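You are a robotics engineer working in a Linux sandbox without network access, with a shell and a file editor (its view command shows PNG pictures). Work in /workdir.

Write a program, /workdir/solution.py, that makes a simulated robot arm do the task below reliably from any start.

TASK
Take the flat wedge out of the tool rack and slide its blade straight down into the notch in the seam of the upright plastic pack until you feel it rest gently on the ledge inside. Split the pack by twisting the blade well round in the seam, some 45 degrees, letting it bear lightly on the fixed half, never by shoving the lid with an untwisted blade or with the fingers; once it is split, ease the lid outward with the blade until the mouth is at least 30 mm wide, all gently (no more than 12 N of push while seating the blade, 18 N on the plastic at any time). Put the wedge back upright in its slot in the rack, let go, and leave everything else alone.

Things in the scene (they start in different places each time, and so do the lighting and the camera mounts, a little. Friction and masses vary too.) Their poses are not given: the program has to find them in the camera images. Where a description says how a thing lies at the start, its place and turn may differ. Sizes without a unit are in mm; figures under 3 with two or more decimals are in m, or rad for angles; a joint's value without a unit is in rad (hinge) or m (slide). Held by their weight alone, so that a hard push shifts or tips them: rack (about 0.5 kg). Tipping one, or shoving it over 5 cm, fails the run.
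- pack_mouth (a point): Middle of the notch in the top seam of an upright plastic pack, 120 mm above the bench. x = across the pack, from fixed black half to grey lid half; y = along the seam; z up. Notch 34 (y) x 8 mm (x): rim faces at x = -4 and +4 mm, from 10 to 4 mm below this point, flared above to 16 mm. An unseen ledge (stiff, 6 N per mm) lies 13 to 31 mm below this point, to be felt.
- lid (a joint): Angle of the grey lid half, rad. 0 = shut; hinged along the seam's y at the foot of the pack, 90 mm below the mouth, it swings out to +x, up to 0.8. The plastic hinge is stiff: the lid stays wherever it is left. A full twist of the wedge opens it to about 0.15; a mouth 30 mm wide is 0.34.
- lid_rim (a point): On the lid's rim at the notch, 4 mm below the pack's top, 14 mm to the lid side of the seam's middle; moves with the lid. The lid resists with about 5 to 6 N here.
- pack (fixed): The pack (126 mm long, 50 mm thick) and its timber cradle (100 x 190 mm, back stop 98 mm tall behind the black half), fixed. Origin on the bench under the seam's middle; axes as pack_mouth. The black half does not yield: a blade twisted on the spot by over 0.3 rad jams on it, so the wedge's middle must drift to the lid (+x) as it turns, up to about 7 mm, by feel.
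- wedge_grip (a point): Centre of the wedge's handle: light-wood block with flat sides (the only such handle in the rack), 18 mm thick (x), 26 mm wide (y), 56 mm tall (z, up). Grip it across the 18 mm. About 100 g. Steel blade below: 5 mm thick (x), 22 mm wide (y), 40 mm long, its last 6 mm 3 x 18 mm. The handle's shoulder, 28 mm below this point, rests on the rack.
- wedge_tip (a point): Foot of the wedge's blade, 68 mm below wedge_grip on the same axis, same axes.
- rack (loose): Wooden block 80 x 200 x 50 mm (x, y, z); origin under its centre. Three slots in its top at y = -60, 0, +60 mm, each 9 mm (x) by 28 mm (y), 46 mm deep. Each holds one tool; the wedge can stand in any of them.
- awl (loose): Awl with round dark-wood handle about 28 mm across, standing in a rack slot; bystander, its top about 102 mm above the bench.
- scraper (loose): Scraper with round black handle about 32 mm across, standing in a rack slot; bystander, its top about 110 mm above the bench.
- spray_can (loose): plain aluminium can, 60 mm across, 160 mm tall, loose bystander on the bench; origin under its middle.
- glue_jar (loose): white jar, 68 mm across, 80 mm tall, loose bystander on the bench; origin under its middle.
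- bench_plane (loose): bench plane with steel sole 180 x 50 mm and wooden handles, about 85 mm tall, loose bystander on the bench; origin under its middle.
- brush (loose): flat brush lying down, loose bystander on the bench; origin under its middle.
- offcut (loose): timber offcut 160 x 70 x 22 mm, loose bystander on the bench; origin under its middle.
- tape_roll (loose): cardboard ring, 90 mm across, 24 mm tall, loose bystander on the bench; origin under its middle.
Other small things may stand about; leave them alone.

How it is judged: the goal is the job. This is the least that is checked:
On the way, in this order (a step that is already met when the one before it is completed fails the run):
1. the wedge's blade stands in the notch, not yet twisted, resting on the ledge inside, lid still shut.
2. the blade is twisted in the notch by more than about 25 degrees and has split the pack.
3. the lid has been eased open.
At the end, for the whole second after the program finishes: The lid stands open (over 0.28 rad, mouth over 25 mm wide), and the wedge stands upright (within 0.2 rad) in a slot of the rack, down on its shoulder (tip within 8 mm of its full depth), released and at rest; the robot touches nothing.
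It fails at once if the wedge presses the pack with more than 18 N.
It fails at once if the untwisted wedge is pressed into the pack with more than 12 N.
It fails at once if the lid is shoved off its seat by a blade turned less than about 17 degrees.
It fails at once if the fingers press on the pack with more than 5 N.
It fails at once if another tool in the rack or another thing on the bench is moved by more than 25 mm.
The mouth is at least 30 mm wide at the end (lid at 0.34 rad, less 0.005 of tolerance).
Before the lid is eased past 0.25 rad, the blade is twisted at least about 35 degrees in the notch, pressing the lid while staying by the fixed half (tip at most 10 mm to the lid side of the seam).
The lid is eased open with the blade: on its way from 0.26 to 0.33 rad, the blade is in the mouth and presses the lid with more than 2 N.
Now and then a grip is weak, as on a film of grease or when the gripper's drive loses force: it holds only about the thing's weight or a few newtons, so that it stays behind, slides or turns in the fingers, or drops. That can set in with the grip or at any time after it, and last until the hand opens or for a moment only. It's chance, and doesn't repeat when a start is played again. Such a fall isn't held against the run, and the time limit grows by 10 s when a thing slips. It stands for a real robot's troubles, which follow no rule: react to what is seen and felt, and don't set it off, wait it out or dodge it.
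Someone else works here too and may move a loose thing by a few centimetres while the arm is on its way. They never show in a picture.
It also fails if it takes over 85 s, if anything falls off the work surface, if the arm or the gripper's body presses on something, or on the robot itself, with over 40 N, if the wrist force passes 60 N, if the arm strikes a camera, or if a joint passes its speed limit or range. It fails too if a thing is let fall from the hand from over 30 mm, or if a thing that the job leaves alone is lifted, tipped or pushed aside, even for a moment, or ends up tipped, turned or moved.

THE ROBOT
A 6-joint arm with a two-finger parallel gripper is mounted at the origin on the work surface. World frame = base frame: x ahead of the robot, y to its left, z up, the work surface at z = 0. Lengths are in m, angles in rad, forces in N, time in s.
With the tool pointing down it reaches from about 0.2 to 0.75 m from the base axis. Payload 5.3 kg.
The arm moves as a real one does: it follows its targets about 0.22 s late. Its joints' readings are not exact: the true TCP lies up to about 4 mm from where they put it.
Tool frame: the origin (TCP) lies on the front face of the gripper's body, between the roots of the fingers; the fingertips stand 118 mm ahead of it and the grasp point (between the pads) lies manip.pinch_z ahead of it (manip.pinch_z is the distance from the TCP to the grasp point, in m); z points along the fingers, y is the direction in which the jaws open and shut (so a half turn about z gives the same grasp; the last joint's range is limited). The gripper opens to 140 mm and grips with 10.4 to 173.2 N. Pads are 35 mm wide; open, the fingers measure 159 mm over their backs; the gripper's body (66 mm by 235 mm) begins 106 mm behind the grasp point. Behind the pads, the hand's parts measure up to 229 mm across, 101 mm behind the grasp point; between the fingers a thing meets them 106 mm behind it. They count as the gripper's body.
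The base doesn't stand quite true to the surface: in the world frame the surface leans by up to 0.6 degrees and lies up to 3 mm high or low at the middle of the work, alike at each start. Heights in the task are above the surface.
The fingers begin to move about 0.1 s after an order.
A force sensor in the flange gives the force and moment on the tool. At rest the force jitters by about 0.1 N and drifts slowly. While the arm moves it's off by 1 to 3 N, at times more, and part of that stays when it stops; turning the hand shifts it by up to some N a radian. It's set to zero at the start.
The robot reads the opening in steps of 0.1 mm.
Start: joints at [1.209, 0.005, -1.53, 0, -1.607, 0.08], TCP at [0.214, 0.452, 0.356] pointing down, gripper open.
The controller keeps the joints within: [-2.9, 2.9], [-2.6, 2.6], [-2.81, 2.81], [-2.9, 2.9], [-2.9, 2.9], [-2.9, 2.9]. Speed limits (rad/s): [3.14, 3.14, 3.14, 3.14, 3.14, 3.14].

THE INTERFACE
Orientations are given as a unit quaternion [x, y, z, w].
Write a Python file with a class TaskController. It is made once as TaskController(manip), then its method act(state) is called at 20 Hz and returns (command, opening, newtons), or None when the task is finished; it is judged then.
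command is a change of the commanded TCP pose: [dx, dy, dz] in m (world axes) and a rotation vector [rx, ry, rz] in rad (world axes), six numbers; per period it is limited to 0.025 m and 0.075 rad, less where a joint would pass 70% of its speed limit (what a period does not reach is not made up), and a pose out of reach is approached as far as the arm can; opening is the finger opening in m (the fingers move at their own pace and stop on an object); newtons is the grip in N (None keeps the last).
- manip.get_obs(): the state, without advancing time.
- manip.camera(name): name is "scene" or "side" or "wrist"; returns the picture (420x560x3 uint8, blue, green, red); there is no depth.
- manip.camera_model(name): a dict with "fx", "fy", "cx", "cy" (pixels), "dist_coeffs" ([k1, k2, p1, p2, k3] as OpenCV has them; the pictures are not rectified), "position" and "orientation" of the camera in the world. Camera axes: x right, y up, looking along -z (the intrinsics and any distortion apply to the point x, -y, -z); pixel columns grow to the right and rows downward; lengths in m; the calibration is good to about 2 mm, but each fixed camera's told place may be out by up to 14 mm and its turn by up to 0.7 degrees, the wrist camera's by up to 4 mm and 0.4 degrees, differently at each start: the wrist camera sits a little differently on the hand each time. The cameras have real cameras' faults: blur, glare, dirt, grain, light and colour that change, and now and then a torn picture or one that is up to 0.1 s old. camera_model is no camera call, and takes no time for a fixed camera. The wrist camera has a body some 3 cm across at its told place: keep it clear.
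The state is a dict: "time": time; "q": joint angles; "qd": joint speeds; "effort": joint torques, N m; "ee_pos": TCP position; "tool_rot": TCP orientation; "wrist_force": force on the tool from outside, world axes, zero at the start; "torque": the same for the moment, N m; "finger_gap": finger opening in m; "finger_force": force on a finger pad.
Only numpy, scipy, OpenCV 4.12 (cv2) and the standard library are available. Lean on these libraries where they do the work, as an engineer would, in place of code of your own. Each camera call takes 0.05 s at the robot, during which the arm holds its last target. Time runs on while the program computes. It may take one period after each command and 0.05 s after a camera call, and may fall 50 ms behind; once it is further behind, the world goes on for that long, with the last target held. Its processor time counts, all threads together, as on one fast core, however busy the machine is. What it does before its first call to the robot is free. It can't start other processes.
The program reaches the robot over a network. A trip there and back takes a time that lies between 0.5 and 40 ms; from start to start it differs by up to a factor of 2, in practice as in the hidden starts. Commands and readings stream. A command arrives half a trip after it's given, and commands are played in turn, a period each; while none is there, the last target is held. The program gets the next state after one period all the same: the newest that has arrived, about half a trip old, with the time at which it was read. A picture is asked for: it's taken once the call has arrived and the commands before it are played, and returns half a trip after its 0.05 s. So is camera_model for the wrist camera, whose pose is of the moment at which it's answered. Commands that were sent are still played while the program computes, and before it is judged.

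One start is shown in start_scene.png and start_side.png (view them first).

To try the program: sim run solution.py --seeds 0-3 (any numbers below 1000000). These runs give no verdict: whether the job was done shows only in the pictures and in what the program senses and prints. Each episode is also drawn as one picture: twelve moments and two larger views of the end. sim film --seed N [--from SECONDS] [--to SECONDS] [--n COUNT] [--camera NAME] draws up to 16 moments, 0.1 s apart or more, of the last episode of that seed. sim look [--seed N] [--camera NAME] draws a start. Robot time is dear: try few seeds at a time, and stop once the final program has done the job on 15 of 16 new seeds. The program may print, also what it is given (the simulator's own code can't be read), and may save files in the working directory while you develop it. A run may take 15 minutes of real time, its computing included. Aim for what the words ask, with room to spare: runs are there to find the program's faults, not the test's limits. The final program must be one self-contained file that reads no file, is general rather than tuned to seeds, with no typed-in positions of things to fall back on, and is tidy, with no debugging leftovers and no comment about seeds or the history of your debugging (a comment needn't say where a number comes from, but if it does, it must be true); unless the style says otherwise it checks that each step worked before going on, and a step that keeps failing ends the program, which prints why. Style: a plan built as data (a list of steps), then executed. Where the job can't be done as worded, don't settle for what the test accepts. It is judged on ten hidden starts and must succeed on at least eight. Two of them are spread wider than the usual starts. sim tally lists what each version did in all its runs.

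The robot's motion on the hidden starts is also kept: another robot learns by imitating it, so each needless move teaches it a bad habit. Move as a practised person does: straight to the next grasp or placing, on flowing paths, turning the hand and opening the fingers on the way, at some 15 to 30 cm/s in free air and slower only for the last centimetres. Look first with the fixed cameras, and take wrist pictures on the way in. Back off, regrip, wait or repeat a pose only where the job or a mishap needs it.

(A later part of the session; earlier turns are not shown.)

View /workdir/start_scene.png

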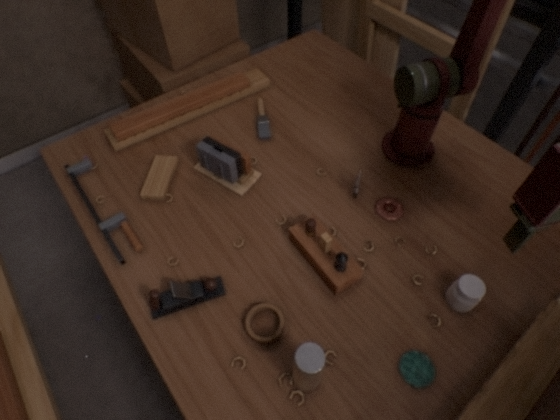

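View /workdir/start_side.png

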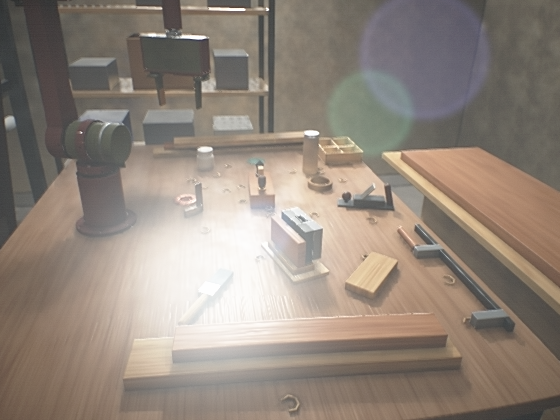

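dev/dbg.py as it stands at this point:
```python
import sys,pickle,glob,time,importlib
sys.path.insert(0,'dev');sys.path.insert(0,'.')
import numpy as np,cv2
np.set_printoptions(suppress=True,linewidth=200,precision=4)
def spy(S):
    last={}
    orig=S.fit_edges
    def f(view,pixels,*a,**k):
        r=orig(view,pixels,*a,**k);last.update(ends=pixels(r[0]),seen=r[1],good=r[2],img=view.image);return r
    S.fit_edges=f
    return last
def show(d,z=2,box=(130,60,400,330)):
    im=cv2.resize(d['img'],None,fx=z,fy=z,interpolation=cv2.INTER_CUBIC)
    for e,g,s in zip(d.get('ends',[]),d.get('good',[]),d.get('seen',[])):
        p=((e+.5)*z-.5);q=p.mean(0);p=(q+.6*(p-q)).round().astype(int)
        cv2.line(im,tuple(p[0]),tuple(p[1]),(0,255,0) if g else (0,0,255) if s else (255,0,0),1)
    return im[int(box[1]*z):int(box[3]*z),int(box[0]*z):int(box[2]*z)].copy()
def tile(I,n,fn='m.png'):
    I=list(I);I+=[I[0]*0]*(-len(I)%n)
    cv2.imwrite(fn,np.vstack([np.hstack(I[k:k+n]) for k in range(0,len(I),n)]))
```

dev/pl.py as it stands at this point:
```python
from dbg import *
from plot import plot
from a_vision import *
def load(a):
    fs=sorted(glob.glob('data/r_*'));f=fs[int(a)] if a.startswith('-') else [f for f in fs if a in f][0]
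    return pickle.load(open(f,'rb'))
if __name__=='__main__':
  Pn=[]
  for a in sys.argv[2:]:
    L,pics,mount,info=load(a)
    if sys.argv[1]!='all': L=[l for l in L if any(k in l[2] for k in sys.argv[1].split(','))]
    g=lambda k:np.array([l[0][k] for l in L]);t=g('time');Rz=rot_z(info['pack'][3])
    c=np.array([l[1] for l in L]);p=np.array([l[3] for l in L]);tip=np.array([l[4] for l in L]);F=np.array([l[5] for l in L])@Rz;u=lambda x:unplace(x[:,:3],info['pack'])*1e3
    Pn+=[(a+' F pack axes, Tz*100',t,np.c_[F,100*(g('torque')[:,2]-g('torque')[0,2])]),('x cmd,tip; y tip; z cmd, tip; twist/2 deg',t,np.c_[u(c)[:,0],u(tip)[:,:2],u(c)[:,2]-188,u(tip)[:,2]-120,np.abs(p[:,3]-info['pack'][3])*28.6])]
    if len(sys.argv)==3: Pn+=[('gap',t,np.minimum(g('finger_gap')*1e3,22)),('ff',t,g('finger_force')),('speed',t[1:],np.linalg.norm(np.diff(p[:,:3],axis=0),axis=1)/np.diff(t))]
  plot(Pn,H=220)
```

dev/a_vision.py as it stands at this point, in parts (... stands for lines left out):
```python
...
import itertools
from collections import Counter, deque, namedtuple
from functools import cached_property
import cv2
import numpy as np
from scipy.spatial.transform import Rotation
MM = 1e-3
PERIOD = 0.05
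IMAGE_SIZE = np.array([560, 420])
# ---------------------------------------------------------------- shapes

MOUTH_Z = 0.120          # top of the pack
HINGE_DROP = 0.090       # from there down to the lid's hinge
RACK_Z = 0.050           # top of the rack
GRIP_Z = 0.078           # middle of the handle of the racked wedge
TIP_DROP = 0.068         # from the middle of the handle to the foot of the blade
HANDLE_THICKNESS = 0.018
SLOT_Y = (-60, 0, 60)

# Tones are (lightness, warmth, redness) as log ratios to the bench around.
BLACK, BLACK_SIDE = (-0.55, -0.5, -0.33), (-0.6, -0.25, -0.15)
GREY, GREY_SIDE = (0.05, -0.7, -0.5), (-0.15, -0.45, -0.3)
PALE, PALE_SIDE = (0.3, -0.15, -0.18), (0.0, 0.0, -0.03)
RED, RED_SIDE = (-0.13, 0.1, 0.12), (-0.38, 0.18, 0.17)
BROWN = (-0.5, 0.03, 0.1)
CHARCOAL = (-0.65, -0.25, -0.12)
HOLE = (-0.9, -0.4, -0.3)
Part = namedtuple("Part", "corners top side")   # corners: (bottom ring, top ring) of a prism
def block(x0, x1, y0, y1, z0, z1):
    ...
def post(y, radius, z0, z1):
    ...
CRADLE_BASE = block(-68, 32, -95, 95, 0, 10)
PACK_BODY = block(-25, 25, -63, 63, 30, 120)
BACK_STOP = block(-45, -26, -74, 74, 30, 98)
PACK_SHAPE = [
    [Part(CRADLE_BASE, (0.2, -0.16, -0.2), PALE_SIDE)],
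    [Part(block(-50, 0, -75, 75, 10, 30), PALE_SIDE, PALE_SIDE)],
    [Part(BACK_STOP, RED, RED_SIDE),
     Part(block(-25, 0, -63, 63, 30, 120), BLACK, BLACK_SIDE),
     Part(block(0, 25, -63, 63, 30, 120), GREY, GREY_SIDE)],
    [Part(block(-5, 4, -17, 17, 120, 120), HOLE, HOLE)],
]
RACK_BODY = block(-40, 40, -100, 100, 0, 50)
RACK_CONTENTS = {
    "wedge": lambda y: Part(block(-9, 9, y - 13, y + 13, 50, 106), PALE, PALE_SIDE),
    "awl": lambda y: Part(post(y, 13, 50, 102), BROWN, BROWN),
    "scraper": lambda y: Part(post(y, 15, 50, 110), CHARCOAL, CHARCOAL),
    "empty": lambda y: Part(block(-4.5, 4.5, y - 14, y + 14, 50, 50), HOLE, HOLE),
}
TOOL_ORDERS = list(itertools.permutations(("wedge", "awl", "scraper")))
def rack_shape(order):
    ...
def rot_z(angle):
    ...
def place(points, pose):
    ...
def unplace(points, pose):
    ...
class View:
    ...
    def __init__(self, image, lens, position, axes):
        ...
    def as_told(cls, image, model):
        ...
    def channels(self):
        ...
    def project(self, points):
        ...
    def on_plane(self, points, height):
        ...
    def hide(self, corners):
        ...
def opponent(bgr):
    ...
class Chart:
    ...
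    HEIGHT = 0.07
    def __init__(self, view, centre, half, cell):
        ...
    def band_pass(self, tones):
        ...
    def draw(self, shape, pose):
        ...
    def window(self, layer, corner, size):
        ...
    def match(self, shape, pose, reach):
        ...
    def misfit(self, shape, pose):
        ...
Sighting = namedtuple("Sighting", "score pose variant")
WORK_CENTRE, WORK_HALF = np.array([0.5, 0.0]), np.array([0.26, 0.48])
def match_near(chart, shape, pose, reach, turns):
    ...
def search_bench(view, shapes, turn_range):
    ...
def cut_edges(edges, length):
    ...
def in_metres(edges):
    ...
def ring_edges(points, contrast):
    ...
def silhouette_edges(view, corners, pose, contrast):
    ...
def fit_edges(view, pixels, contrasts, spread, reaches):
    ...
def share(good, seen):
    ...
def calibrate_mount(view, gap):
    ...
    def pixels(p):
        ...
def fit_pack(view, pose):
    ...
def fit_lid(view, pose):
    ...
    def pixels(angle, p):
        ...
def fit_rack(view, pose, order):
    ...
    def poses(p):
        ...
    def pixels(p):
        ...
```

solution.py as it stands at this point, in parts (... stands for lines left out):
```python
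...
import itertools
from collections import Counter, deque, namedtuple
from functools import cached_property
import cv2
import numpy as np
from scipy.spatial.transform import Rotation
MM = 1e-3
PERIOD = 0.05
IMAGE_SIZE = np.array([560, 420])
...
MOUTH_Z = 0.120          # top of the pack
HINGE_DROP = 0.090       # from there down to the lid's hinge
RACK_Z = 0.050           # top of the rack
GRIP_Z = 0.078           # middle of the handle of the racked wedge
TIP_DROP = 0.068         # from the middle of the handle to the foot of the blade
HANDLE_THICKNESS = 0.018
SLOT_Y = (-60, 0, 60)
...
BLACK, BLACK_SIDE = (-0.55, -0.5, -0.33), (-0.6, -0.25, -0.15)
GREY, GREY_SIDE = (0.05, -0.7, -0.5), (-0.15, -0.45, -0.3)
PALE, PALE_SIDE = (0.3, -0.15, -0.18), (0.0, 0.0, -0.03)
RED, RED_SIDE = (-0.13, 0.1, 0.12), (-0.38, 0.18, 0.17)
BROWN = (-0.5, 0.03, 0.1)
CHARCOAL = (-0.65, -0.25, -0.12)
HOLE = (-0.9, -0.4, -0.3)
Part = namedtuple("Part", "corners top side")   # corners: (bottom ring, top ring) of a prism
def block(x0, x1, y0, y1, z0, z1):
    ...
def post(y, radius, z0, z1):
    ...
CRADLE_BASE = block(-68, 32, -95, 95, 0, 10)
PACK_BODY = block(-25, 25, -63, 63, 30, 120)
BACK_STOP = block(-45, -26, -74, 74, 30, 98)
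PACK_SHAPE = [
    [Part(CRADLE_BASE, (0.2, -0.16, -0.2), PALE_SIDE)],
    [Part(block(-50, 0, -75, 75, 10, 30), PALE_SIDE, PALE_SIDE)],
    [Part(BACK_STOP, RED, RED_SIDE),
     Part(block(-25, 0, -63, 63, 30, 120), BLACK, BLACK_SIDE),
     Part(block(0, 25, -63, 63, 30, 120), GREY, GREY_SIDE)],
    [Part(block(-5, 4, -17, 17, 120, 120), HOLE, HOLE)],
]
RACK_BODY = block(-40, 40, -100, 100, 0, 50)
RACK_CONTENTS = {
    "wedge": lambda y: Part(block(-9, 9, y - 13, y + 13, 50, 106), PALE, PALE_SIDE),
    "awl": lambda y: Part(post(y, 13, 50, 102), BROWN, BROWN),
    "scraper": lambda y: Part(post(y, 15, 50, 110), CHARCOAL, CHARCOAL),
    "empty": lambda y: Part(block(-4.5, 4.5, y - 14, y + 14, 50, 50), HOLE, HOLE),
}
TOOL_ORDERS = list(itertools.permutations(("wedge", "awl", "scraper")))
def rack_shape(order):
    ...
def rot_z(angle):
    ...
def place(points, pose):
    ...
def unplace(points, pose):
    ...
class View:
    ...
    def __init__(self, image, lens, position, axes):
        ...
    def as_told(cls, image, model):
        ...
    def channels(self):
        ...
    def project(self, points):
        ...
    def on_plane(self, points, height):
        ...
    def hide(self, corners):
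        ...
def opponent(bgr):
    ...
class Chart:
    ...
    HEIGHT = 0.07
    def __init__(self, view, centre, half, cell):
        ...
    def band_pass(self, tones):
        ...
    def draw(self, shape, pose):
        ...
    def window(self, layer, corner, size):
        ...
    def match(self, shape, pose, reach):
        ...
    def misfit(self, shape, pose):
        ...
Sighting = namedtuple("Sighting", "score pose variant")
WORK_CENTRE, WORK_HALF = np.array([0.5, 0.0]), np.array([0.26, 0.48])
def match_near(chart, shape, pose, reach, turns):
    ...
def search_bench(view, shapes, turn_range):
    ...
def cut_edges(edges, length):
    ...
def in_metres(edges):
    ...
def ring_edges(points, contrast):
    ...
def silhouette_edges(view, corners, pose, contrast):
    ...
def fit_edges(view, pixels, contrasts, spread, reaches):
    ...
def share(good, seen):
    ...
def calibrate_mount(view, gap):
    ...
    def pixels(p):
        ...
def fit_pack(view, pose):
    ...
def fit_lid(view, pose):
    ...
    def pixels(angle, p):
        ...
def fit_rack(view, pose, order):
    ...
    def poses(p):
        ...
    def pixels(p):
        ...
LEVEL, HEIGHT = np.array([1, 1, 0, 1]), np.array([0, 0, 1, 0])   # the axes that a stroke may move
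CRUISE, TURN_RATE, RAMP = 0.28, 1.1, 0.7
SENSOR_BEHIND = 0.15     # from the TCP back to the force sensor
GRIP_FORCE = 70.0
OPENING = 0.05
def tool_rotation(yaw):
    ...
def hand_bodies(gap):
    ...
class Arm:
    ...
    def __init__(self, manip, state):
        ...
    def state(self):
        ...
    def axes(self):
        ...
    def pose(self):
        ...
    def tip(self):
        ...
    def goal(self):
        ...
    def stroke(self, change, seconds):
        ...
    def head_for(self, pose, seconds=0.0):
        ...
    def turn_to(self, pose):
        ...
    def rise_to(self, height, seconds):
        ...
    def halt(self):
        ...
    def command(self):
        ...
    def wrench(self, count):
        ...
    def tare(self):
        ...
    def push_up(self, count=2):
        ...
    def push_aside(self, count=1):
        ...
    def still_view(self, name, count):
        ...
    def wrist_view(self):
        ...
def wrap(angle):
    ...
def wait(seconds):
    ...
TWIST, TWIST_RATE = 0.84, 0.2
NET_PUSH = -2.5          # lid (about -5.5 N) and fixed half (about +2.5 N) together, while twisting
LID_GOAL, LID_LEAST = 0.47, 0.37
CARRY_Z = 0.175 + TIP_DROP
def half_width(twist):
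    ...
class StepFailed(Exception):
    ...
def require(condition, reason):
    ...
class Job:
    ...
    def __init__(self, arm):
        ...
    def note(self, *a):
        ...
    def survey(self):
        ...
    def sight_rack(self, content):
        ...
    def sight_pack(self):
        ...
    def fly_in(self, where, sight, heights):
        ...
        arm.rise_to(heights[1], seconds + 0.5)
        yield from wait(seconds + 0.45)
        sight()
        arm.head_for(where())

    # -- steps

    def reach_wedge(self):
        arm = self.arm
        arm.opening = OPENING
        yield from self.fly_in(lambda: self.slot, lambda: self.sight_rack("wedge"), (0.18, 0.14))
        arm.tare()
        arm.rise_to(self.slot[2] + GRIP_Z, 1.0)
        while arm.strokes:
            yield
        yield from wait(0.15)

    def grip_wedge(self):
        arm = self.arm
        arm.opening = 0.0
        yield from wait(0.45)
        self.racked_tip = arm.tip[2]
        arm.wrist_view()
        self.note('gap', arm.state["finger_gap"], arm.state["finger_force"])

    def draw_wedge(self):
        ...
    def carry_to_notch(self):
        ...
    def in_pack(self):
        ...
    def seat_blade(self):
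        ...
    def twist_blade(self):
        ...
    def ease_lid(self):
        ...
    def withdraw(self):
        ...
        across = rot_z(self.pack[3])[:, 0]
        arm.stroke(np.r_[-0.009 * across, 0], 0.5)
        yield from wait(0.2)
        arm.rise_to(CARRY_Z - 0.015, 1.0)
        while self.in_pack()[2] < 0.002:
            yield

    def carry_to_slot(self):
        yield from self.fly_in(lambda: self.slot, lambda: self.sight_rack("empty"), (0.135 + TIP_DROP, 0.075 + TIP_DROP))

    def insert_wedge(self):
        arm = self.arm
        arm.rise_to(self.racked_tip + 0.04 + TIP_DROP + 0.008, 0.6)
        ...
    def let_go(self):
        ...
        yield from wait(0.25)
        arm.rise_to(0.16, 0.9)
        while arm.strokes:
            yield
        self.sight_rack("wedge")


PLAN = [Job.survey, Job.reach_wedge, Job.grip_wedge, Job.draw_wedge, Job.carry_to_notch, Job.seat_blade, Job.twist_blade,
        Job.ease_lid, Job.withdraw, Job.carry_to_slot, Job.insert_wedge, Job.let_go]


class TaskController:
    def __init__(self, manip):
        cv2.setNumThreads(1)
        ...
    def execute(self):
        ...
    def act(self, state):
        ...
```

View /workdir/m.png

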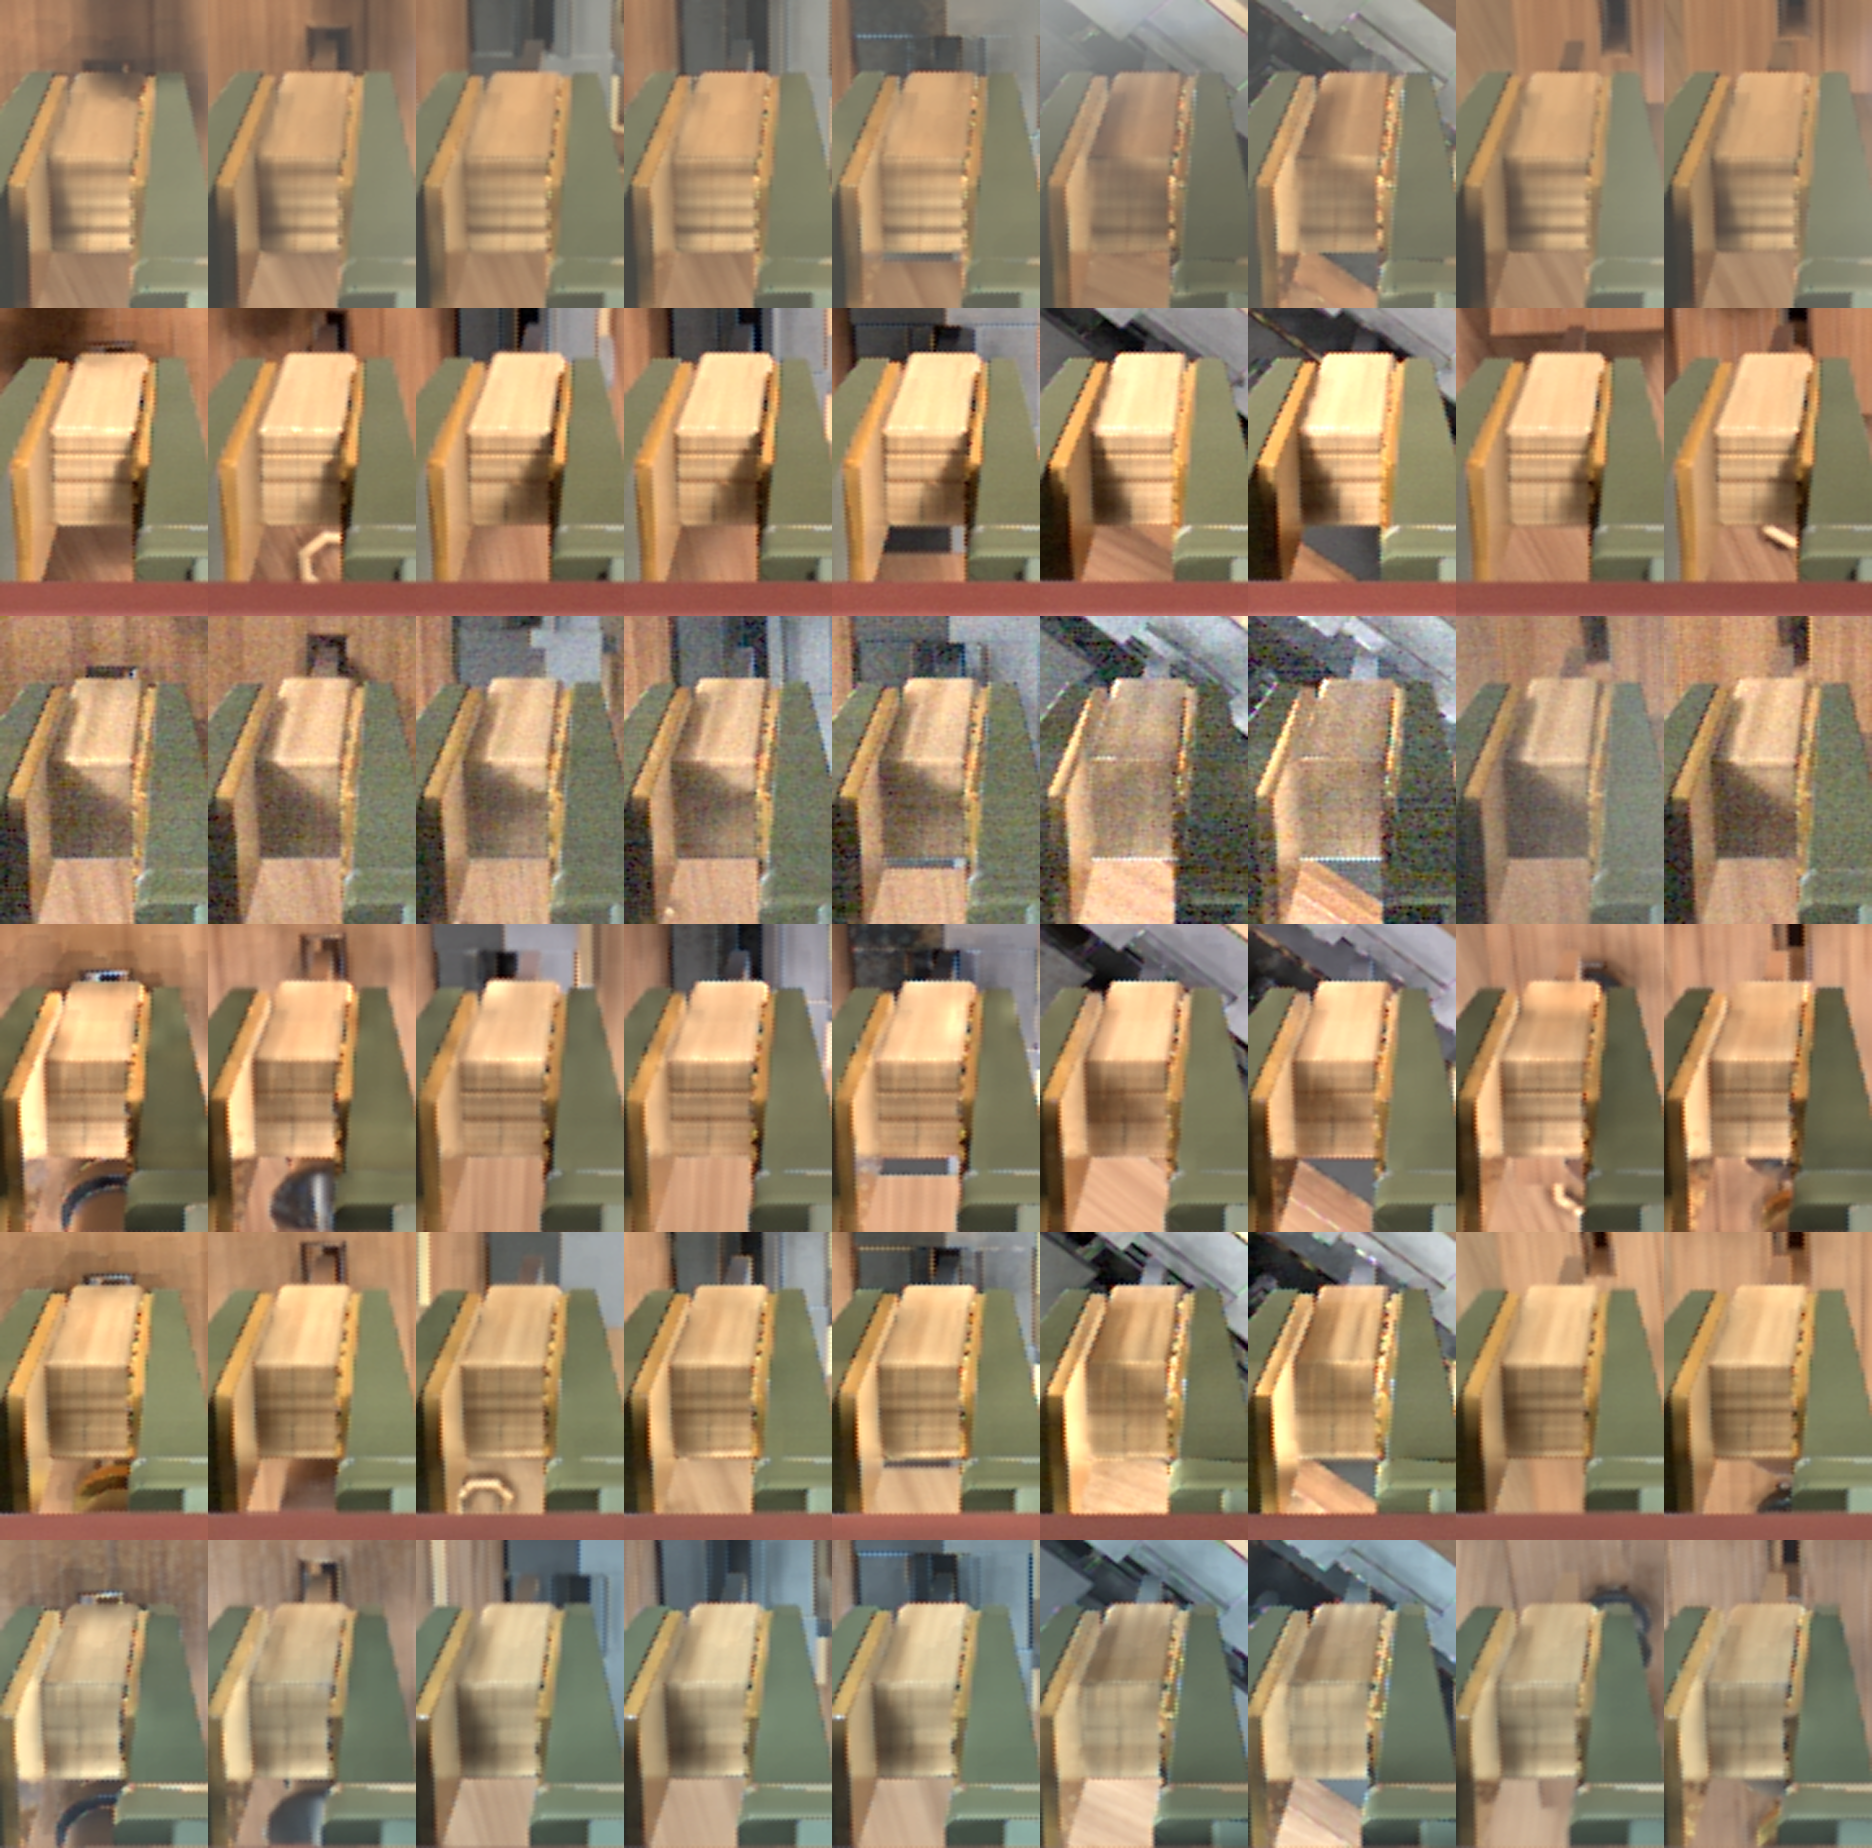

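```bash
cd /workdir; cat >> dev/a_vision.py <<'E'

def held(points, slide, pitch):
    """Tool-frame points of a wedge that has slid along its length and turned between the pads."""
    x, z = points[..., 0], points[..., 2] + slide - PAD_CENTRE
    c, s = np.cos(pitch), np.sin(pitch)
    x, z = c * x + s * z, c * z - s * x + PAD_CENTRE
    return np.stack([x, np.broadcast_to(points[..., 1], x.shape), z], axis=-1)


class HoldTracker:
    """Follows the handle between the fingers by its cross edges and grain, seen from the wrist."""
    ROWS = np.arange(170.0, 350.0, 0.5)
    SLIDES, PITCHES = np.meshgrid(np.arange(-0.032, 0.04, 0.001), np.arange(-0.4, 0.41, 0.0125))

    def __init__(self, view, pinch):
        """The view is in the tool frame, taken just after the fingers closed."""
        corners = np.array([(0.013, 0, pinch + 0.028), (0.013, 0, pinch - 0.028), (-0.013, 0, pinch - 0.028)])
        centre = view.project(corners)
        self.columns = np.interp(self.ROWS, centre[:, 1], centre[:, 0])
        edges, grain = self.profiles(view)
        shifts = MM * np.array(list(itertools.product(np.arange(-2.5, 2.6, 0.25), [0], np.arange(-5, 5.1, 0.5))))
        fit = self.read(edges, view, corners + shifts[:, None]).sum(1) - ((shifts / [0.006, 1, 0.012]) ** 2).sum(1)
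        self.corners = corners + shifts[np.argmax(fit)]
        self.top = np.linspace(self.corners[1], self.corners[2], 36)[2:-2]
        self.grain = self.read(grain, view, self.top)

    def profiles(self, view):
        """Down the handle's middle, row by row: the strength of cross edges, and the signed grain."""
        grid = np.dstack(np.broadcast_arrays(self.columns[:, None] + np.arange(-8, 9), self.ROWS[:, None]))
        strip = cv2.remap(view.channels, grid.astype(np.float32), None, cv2.INTER_LINEAR)
        slope = np.median(np.gradient(strip, axis=0), axis=1) / (strip[..., :1].mean(1) + 0.1)
        strength = np.linalg.norm(slope * [1, 0.7, 0.7], axis=1)
        return strength / (strength + 0.02), np.tanh(slope[:, 0] / 0.03)

    def read(self, profile, view, points):
        return np.interp(view.project(points)[..., 1], self.ROWS, profile, left=0, right=0)

    def score(self, view, profiles, slide, pitch):
        slide, pitch = np.reshape(slide, (-1, 1)), np.reshape(pitch, (-1, 1))
        grain = self.read(profiles[1], view, held(self.top, slide, pitch))
        alike = grain @ self.grain / (np.linalg.norm(grain, axis=1) * np.linalg.norm(self.grain) + 0.5)
        return self.read(profiles[0], view, held(self.corners, slide, pitch)).sum(1) + alike

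    def measure(self, view, last):
        """The (slide, pitch) now; `last` stands unless another fits clearly better."""
        profiles = self.profiles(view)
        holds = np.c_[self.SLIDES.ravel(), self.PITCHES.ravel()]
        scores = self.score(view, profiles, *holds.T)
        near = (np.abs(holds - last) < [0.0016, 0.02]).all(1)
        self.margin = scores[~near].max() - scores[near].max(), scores.max()
        return holds[np.argmax(scores)] if scores.max() > scores[near].max() + 0.4 else last
E
sed -i 's/^HANDLE_THICKNESS = 0.018/HANDLE_THICKNESS = 0.018\nPAD_CENTRE = 0.098       # from the TCP to the middle of the pads'"'"' touch on the handle/' dev/a_vision.py
cat > dev/t9.py <<'E'
from dbg import *
from a_vision import *
from pl import load
for a in sys.argv[1:]:
    L,pics,mount,info=load(a);tr=None;o=[]
    for p in pics:
        if p[0] in('survey','reach_wedge','let_go'):continue
        v=View(p[2],p[3],*mount)
        if p[0]=='grip_wedge': tr=HoldTracker(v,.1064);print(a,(tr.corners[0]-[.013,0,.1344])*1e3,end=' ');continue
        t=time.time();h=tr.measure(v,np.zeros(2));o.append('%.2f/%.1f'%tr.margin+('' if not h.any() else str(h)))
    print(*o,round(time.time()-t,3))
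E
python3 dev/t9.py -9 -8 -7 -6 -5 -4 -3 -2 -1
cat > dev/t10.py <<'E'
from dbg import *
from a_vision import *
from pl import load
cv2.setNumThreads(1)
rng=np.random.default_rng(0)
for a in sys.argv[1:]:
  L,pics,mount,info=load(a);o=[]
  for p in pics:
    if p[0] not in('reach_wedge','carry_to_slot'):continue
    v=View(*p[2:6]);v.hidden=p[6]
    order=tuple('empty' if n=='wedge' and p[0]=='carry_to_slot' else n for n in info['order']);r_=[]
    for k in range(5):
        r0=info['rack']+np.r_[rng.uniform(-.04,.04,2),0,rng.uniform(-.2,.2)]
        sc,r=match_near(Chart(v,r0[:2],(.2,.2),.004),rack_shape(order),r0,.06,np.linspace(-.24,.24,7));rk,sl,q1,q2=fit_rack(v,r,order)
        r_.append('%s%.1f/%.1f'%('' if np.linalg.norm(sl[:2]-info['slot'][:2])<.008 else 'XX',q1,q2))
    o.append('%.2f: '%sc+' '.join(r_))
  print(a,info['order'].index('wedge'),' | '.join(o))
E
python3 dev/t10.py -9 -8 -7 -6 -5 -4 -3 -2 -1
```

```text
-9 [-1.   0.  -2.5] 0.02/3.1 0.04/2.4 -0.19/2.5 0.08/2.8 -0.00/1.9 -0.02/2.4 -0.09/2.7 -0.18/3.0 0.077
-8 [-2.  0.  2.] -0.14/2.7 -0.20/2.8 -0.21/2.9 -0.16/3.0 -0.03/2.2 -0.01/2.7 -0.01/2.2 0.01/2.3 0.059
-7 [-1.5  0.  -1. ] -0.09/3.1 -0.08/2.9 -0.22/2.9 -0.08/2.8 -0.13/2.5 0.28/2.8 -0.29/3.0 -0.03/2.7 0.043
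-6 [-1.25  0.    2.5 ] -0.19/2.8 -0.16/2.9 -0.11/2.7 -0.07/3.1 -0.17/2.9 -0.10/3.2 -0.03/2.6 -0.01/2.6 0.061
-5 [-1.25  0.    2.  ] -0.02/2.8 -0.04/2.6 -0.06/2.7 0.06/2.7 0.03/2.3 0.06/2.4 -0.04/2.6 0.05/2.6 0.044
-4 [-1.25  0.    2.  ] -0.13/3.2 -0.02/2.6 -0.05/2.7 -0.14/3.3 -0.14/2.6 -0.03/3.1 -0.23/2.7 -0.24/3.1 0.061
-3 [-1.25  0.   -2.5 ] 0.06/2.8 0.03/2.6 0.05/2.7 0.03/3.4 0.07/2.4 -0.02/2.7 0.00/2.3 -0.06/2.7 0.043
-2 [-0.25  0.    0.5 ] 0.12/2.7 0.11/2.4 0.09/2.6 0.05/2.6 0.13/2.6 0.06/2.8 0.37/2.4 0.20/2.5 0.065
-1 [ 0.25  0.   -1.5 ] 0.06/2.8 0.04/2.7 0.08/2.7 0.08/2.8 0.58/2.5[-0.016  0.35 ] 0.17/2.4 0.18/2.5 0.25/2.7 0.04
-9 2 0.56: XX1.0/1.0 1.0/1.0 XX1.0/1.0 XX1.0/1.0 XX1.0/1.0 | 0.61: 0.7/0.9 0.9/0.8 0.9/0.9 0.9/0.8 0.9/0.8 | 0.25: 1.0/0.9 1.0/0.9 1.0/0.9 1.0/0.9 1.0/0.9 | 0.27: 1.0/0.6 1.0/0.6 1.0/0.6 1.0/0.6 1.0/0.6
-8 0 0.42: 1.0/0.8 1.0/0.7 1.0/0.7 1.0/0.7 1.0/0.8 | 0.38: 1.0/0.9 1.0/0.9 1.0/0.9 1.0/0.9 1.0/0.9 | 0.41: 1.0/0.6 1.0/0.6 1.0/0.6 1.0/0.6 1.0/0.6 | 0.38: 1.0/0.8 1.0/0.8 1.0/0.9 1.0/0.8 1.0/0.9
-7 1 0.49: 1.0/0.9 1.0/0.9 1.0/1.0 1.0/0.9 1.0/0.9 | 0.48: 0.8/0.9 0.8/0.9 0.8/0.9 0.8/0.9 0.8/0.9 | 0.29: 1.0/0.7 1.0/0.7 1.0/0.7 1.0/0.7 1.0/0.7 | 0.37: 1.0/1.0 1.0/1.0 0.9/1.0 0.9/1.0 1.0/1.0
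-6 0 0.33: 1.0/1.0 1.0/1.0 1.0/1.0 1.0/1.0 1.0/1.0 | 0.33: XX0.9/0.6 1.0/0.9 1.0/0.9 1.0/0.9 1.0/0.9 | 0.17: 1.0/0.7 1.0/0.6 1.0/0.7 1.0/0.7 1.0/0.7 | 0.31: 1.0/0.8 1.0/0.8 1.0/1.0 1.0/1.0 1.0/0.8
-5 0 0.46: 1.0/1.0 1.0/1.0 1.0/1.0 1.0/1.0 1.0/1.0 | 0.41: 1.0/0.8 1.0/0.8 1.0/0.7 1.0/0.8 0.9/0.7 | 0.40: 1.0/0.8 1.0/0.8 1.0/0.8 1.0/0.8 1.0/0.8 | 0.33: 0.9/1.0 0.9/0.7 0.9/0.7 0.9/0.9 0.9/0.7
-4 2 0.60: 0.9/0.9 0.9/0.9 0.9/0.9 0.9/0.9 0.9/0.9 | 0.49: 0.9/0.9 0.9/0.9 1.0/0.9 1.0/0.9 1.0/0.9 | -0.01: 1.0/0.5 0.9/0.4 1.0/0.4 1.0/0.4 1.0/0.4 | -0.00: 1.0/0.8 1.0/0.8 1.0/0.8 1.0/0.8 1.0/0.8
-3 2 0.38: XX1.0/1.0 XX1.0/1.0 XX1.0/1.0 XX1.0/1.0 XX1.0/1.0 | 0.38: 0.9/0.6 1.0/0.6 0.9/0.6 0.9/0.7 0.8/0.6 | 0.05: XX0.4/0.2 1.0/0.7 1.0/0.7 0.8/0.8 1.0/0.7 | -0.09: 1.0/0.8 1.0/0.8 XX0.5/0.1 XX0.2/0.3 1.0/0.8
-2 2 0.43: 0.9/0.8 0.9/0.8 0.9/0.8 0.9/0.8 0.9/0.8 | 0.46: 1.0/0.9 1.0/0.9 1.0/0.7 1.0/0.9 1.0/0.9 | 0.10: 0.9/0.6 0.9/0.6 0.9/0.6 0.9/0.6 0.9/0.6 | -0.08: 0.9/0.8 1.0/0.8 0.9/0.8 0.4/0.4 0.9/0.8
-1 1 0.55: 0.9/0.7 0.9/0.7 0.9/0.7 0.9/0.7 0.9/0.7 | 0.23: 1.0/0.5 1.0/0.5 1.0/0.5 1.0/0.5 1.0/0.5 | 0.23: 1.0/0.7 1.0/0.7 1.0/0.7 1.0/0.7 1.0/0.7 | 0.20: 1.0/0.8 1.0/0.8 1.0/0.8 1.0/0.8 1.0/0.8
```

```bash
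cd /workdir; cat > dev/t11.py <<'E'
from dbg import *
from a_vision import *
from pl import load
A=[];B=[];C=[]
for a in sys.argv[1:]:
    L,pics,mount,info=load(a);tr=None
    for p in pics:
        if p[0] in('survey','reach_wedge','let_go'):continue
        v=View(p[2],p[3],*mount)
        if p[0]=='grip_wedge': tr=HoldTracker(v,.1064)
        e,g=tr.profiles(v)
        grid = np.dstack(np.broadcast_arrays(tr.columns[:, None] + np.arange(-10, 11), tr.ROWS[:, None])).astype('f4')
        s=cv2.remap(v.image,grid,None,1);A.append(np.clip(s*(130/s.mean()),0,255).astype('u1'))
        f=lambda x:np.repeat(np.repeat(np.clip(x,0,255).astype('u1')[:,None,None],21,1),3,2)
        B.append(f(e*255));C.append(f(128+127*g))
        for r in v.project(tr.corners)[:,1]: B[-1][int((r-170)*2),:5]=(0,0,255)
    for X in(A,B,C):X.append(X[-1][:,:8]*0)
cv2.imwrite('m.png',cv2.resize(np.vstack([np.hstack(X)[60:] for X in(A,B,C)]),None,fx=1.05,fy=1.6))
E
python3 dev/t11.py -9 -8 -7 -6 -5 -4 -3 -2 -1
```

View /workdir/m.png

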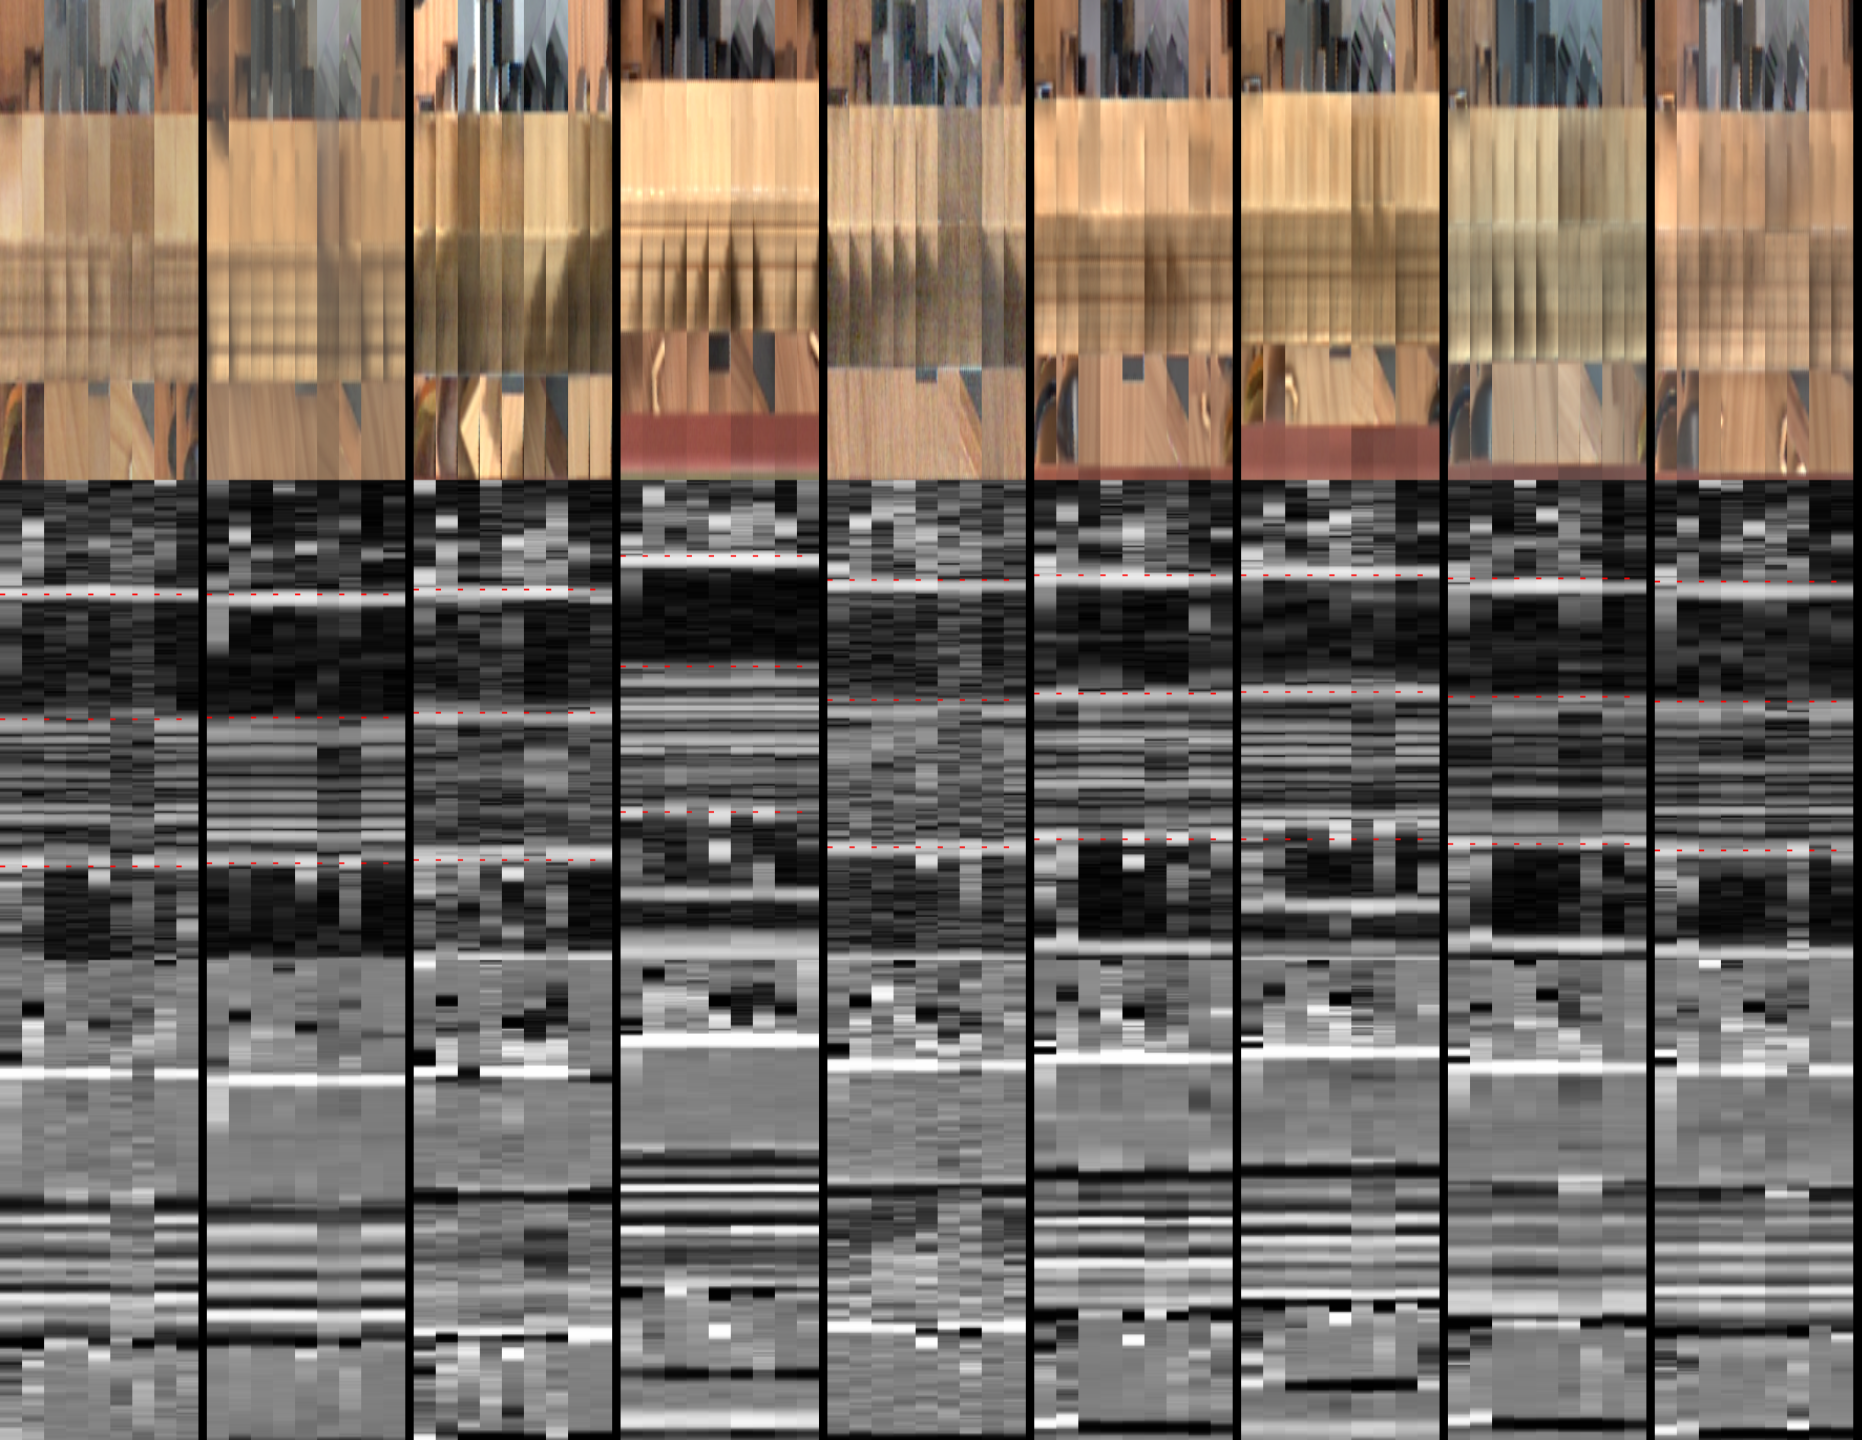

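```bash
cd /workdir; python3 - <<'E'
s=open('dev/a_vision.py').read()
a=s.index("class HoldTracker")
s=s[:a]+'''class HoldTracker:
    """Follows the handle between the fingers by its cross edges and grain. Views are in the tool frame."""
    ROWS = np.arange(170.0, 350.0, 0.5)
    HOLDS = np.array(list(itertools.product(np.arange(-32, 40) * MM, np.arange(-32, 33) / 80)))

    def __init__(self, view, pinch):
        """The view is taken just after the fingers have closed."""
        shoulder, crease, back = corners = np.array([(12.3, 0, 28), (13, 0, -28), (-13, 0, -28)]) * MM + [0, 0, pinch]
        centre = view.project(corners)
        self.columns = np.interp(self.ROWS, centre[:, 1], centre[:, 0])
        edges, grain = self.profiles(view)
        shifts = MM * np.array(list(itertools.product(np.arange(-3, 3.1, 0.25), [0], np.arange(-5, 5.1, 0.5))))
        fit = (self.read(grain, view, shoulder + shifts) - 0.5 * self.read(grain, view, crease + shifts)
               + self.read(edges, view, corners + shifts[:, None]).sum(1) - ((shifts / [0.006, 1, 0.012]) ** 2).sum(1))
        self.corners = shoulder, crease, back = corners + shifts[np.argmax(fit)]
        self.front = np.linspace(shoulder, crease, 12)[1:-1]
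        self.top = np.linspace(crease, back, 36)[:-2]
        self.grain = self.read(grain, view, self.top)
        self.grain -= self.grain.mean()

    def profiles(self, view):
        """Down the handle's middle, row by row: the strength of cross edges, and the signed grain."""
        grid = np.dstack(np.broadcast_arrays(self.columns[:, None] + np.arange(-8, 9), self.ROWS[:, None]))
        strip = cv2.remap(view.channels, grid.astype(np.float32), None, cv2.INTER_LINEAR)
        slope = np.median(np.gradient(strip, axis=0), axis=1) / (strip[..., :1].mean(1) + 0.1)
        strength = np.linalg.norm(slope * [1, 0.7, 0.7], axis=1)
        return strength / (strength + 0.025), np.tanh(slope[:, 0] / 0.03)

    def read(self, profile, view, points):
        return np.interp(view.project(points)[..., 1], self.ROWS, profile, left=0, right=0)

    def measure(self, view, last):
        """The (slide, pitch) now; `last` stands unless another hold fits clearly better."""
        edges, grain = self.profiles(view)
        slide, pitch = self.HOLDS.T[..., None]
        grain = self.read(grain, view, held(self.top, slide, pitch))
        grain -= grain.mean(1, keepdims=True)
        scores = (self.read(edges, view, held(self.corners, slide, pitch)) @ [1.5, 0.7, 1.0]
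                  - 2 * self.read(edges, view, held(self.front, slide, pitch)).mean(1)
                  + 1.5 * grain @ self.grain / (np.linalg.norm(grain, axis=1) * np.linalg.norm(self.grain) + 0.5))
        unchanged = scores[(np.abs(self.HOLDS - last) < [0.0026, 0.03]).all(1)].max()
        self.margin = scores[~(np.abs(self.HOLDS - last) < [0.0041, 0.05]).all(1)].max() - unchanged, scores.max()
        return self.HOLDS[np.argmax(scores)] if scores.max() > unchanged + 0.4 else last
'''
open('dev/a_vision.py','w').write(s)
E
python3 dev/t9.py -9 -8 -7 -6 -5 -4 -3 -2 -1
```

```text
-9 [-0.95  0.   -3.5 ] -0.66/3.4 -0.62/2.7 -0.53/2.7 -0.37/3.2 -0.15/2.2 -0.24/2.5 -0.72/3.0 -0.84/3.2 0.084
-8 [-3.2  0.   2.5] -0.72/3.2 -0.89/3.3 -0.70/3.4 -0.76/3.6 -0.60/2.5 -0.56/3.1 -0.50/2.8 -0.58/2.9 0.067
-7 [-1.7  0.  -2. ] -0.47/3.4 -0.74/3.1 -0.89/3.0 -0.66/3.1 -0.47/2.9 -0.07/3.0 -0.64/3.2 -0.16/3.0 0.054
-6 [-0.7  0.   0.5] -0.95/3.2 -0.93/3.3 -0.95/3.1 -0.56/3.5 -1.04/3.4 -0.88/3.7 -0.84/3.1 -0.78/3.0 0.056
-5 [-1.95  0.    0.  ] -0.24/3.0 -0.34/2.6 -0.53/2.7 -0.41/2.7 -0.49/2.6 -0.38/2.5 -0.55/2.8 -0.45/2.8 0.056
-4 [-1.45  0.    1.  ] -0.54/3.4 -0.46/2.9 -0.48/2.9 -0.65/3.7 -0.71/2.9 -1.13/3.6 -0.78/2.8 -0.74/3.2 0.056
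-3 [-0.7  0.  -4.5] -0.44/3.1 -0.35/2.9 -0.66/3.1 -0.61/3.7 -0.43/2.6 -0.43/2.9 -0.61/2.7 -0.62/3.0 0.071
-2 [-2.45  0.    1.5 ] -0.52/3.0 -0.45/2.7 -0.71/2.8 -0.66/2.8 0.16/2.3 0.22/2.8 -0.50/2.6 -0.80/2.9 0.057
-1 [-2.7  0.   1. ] -0.46/3.1 -0.47/3.1 -0.68/3.1 -0.69/3.2 -0.04/2.3 -0.07/2.7 -0.88/2.8 -1.03/3.1 0.068
```

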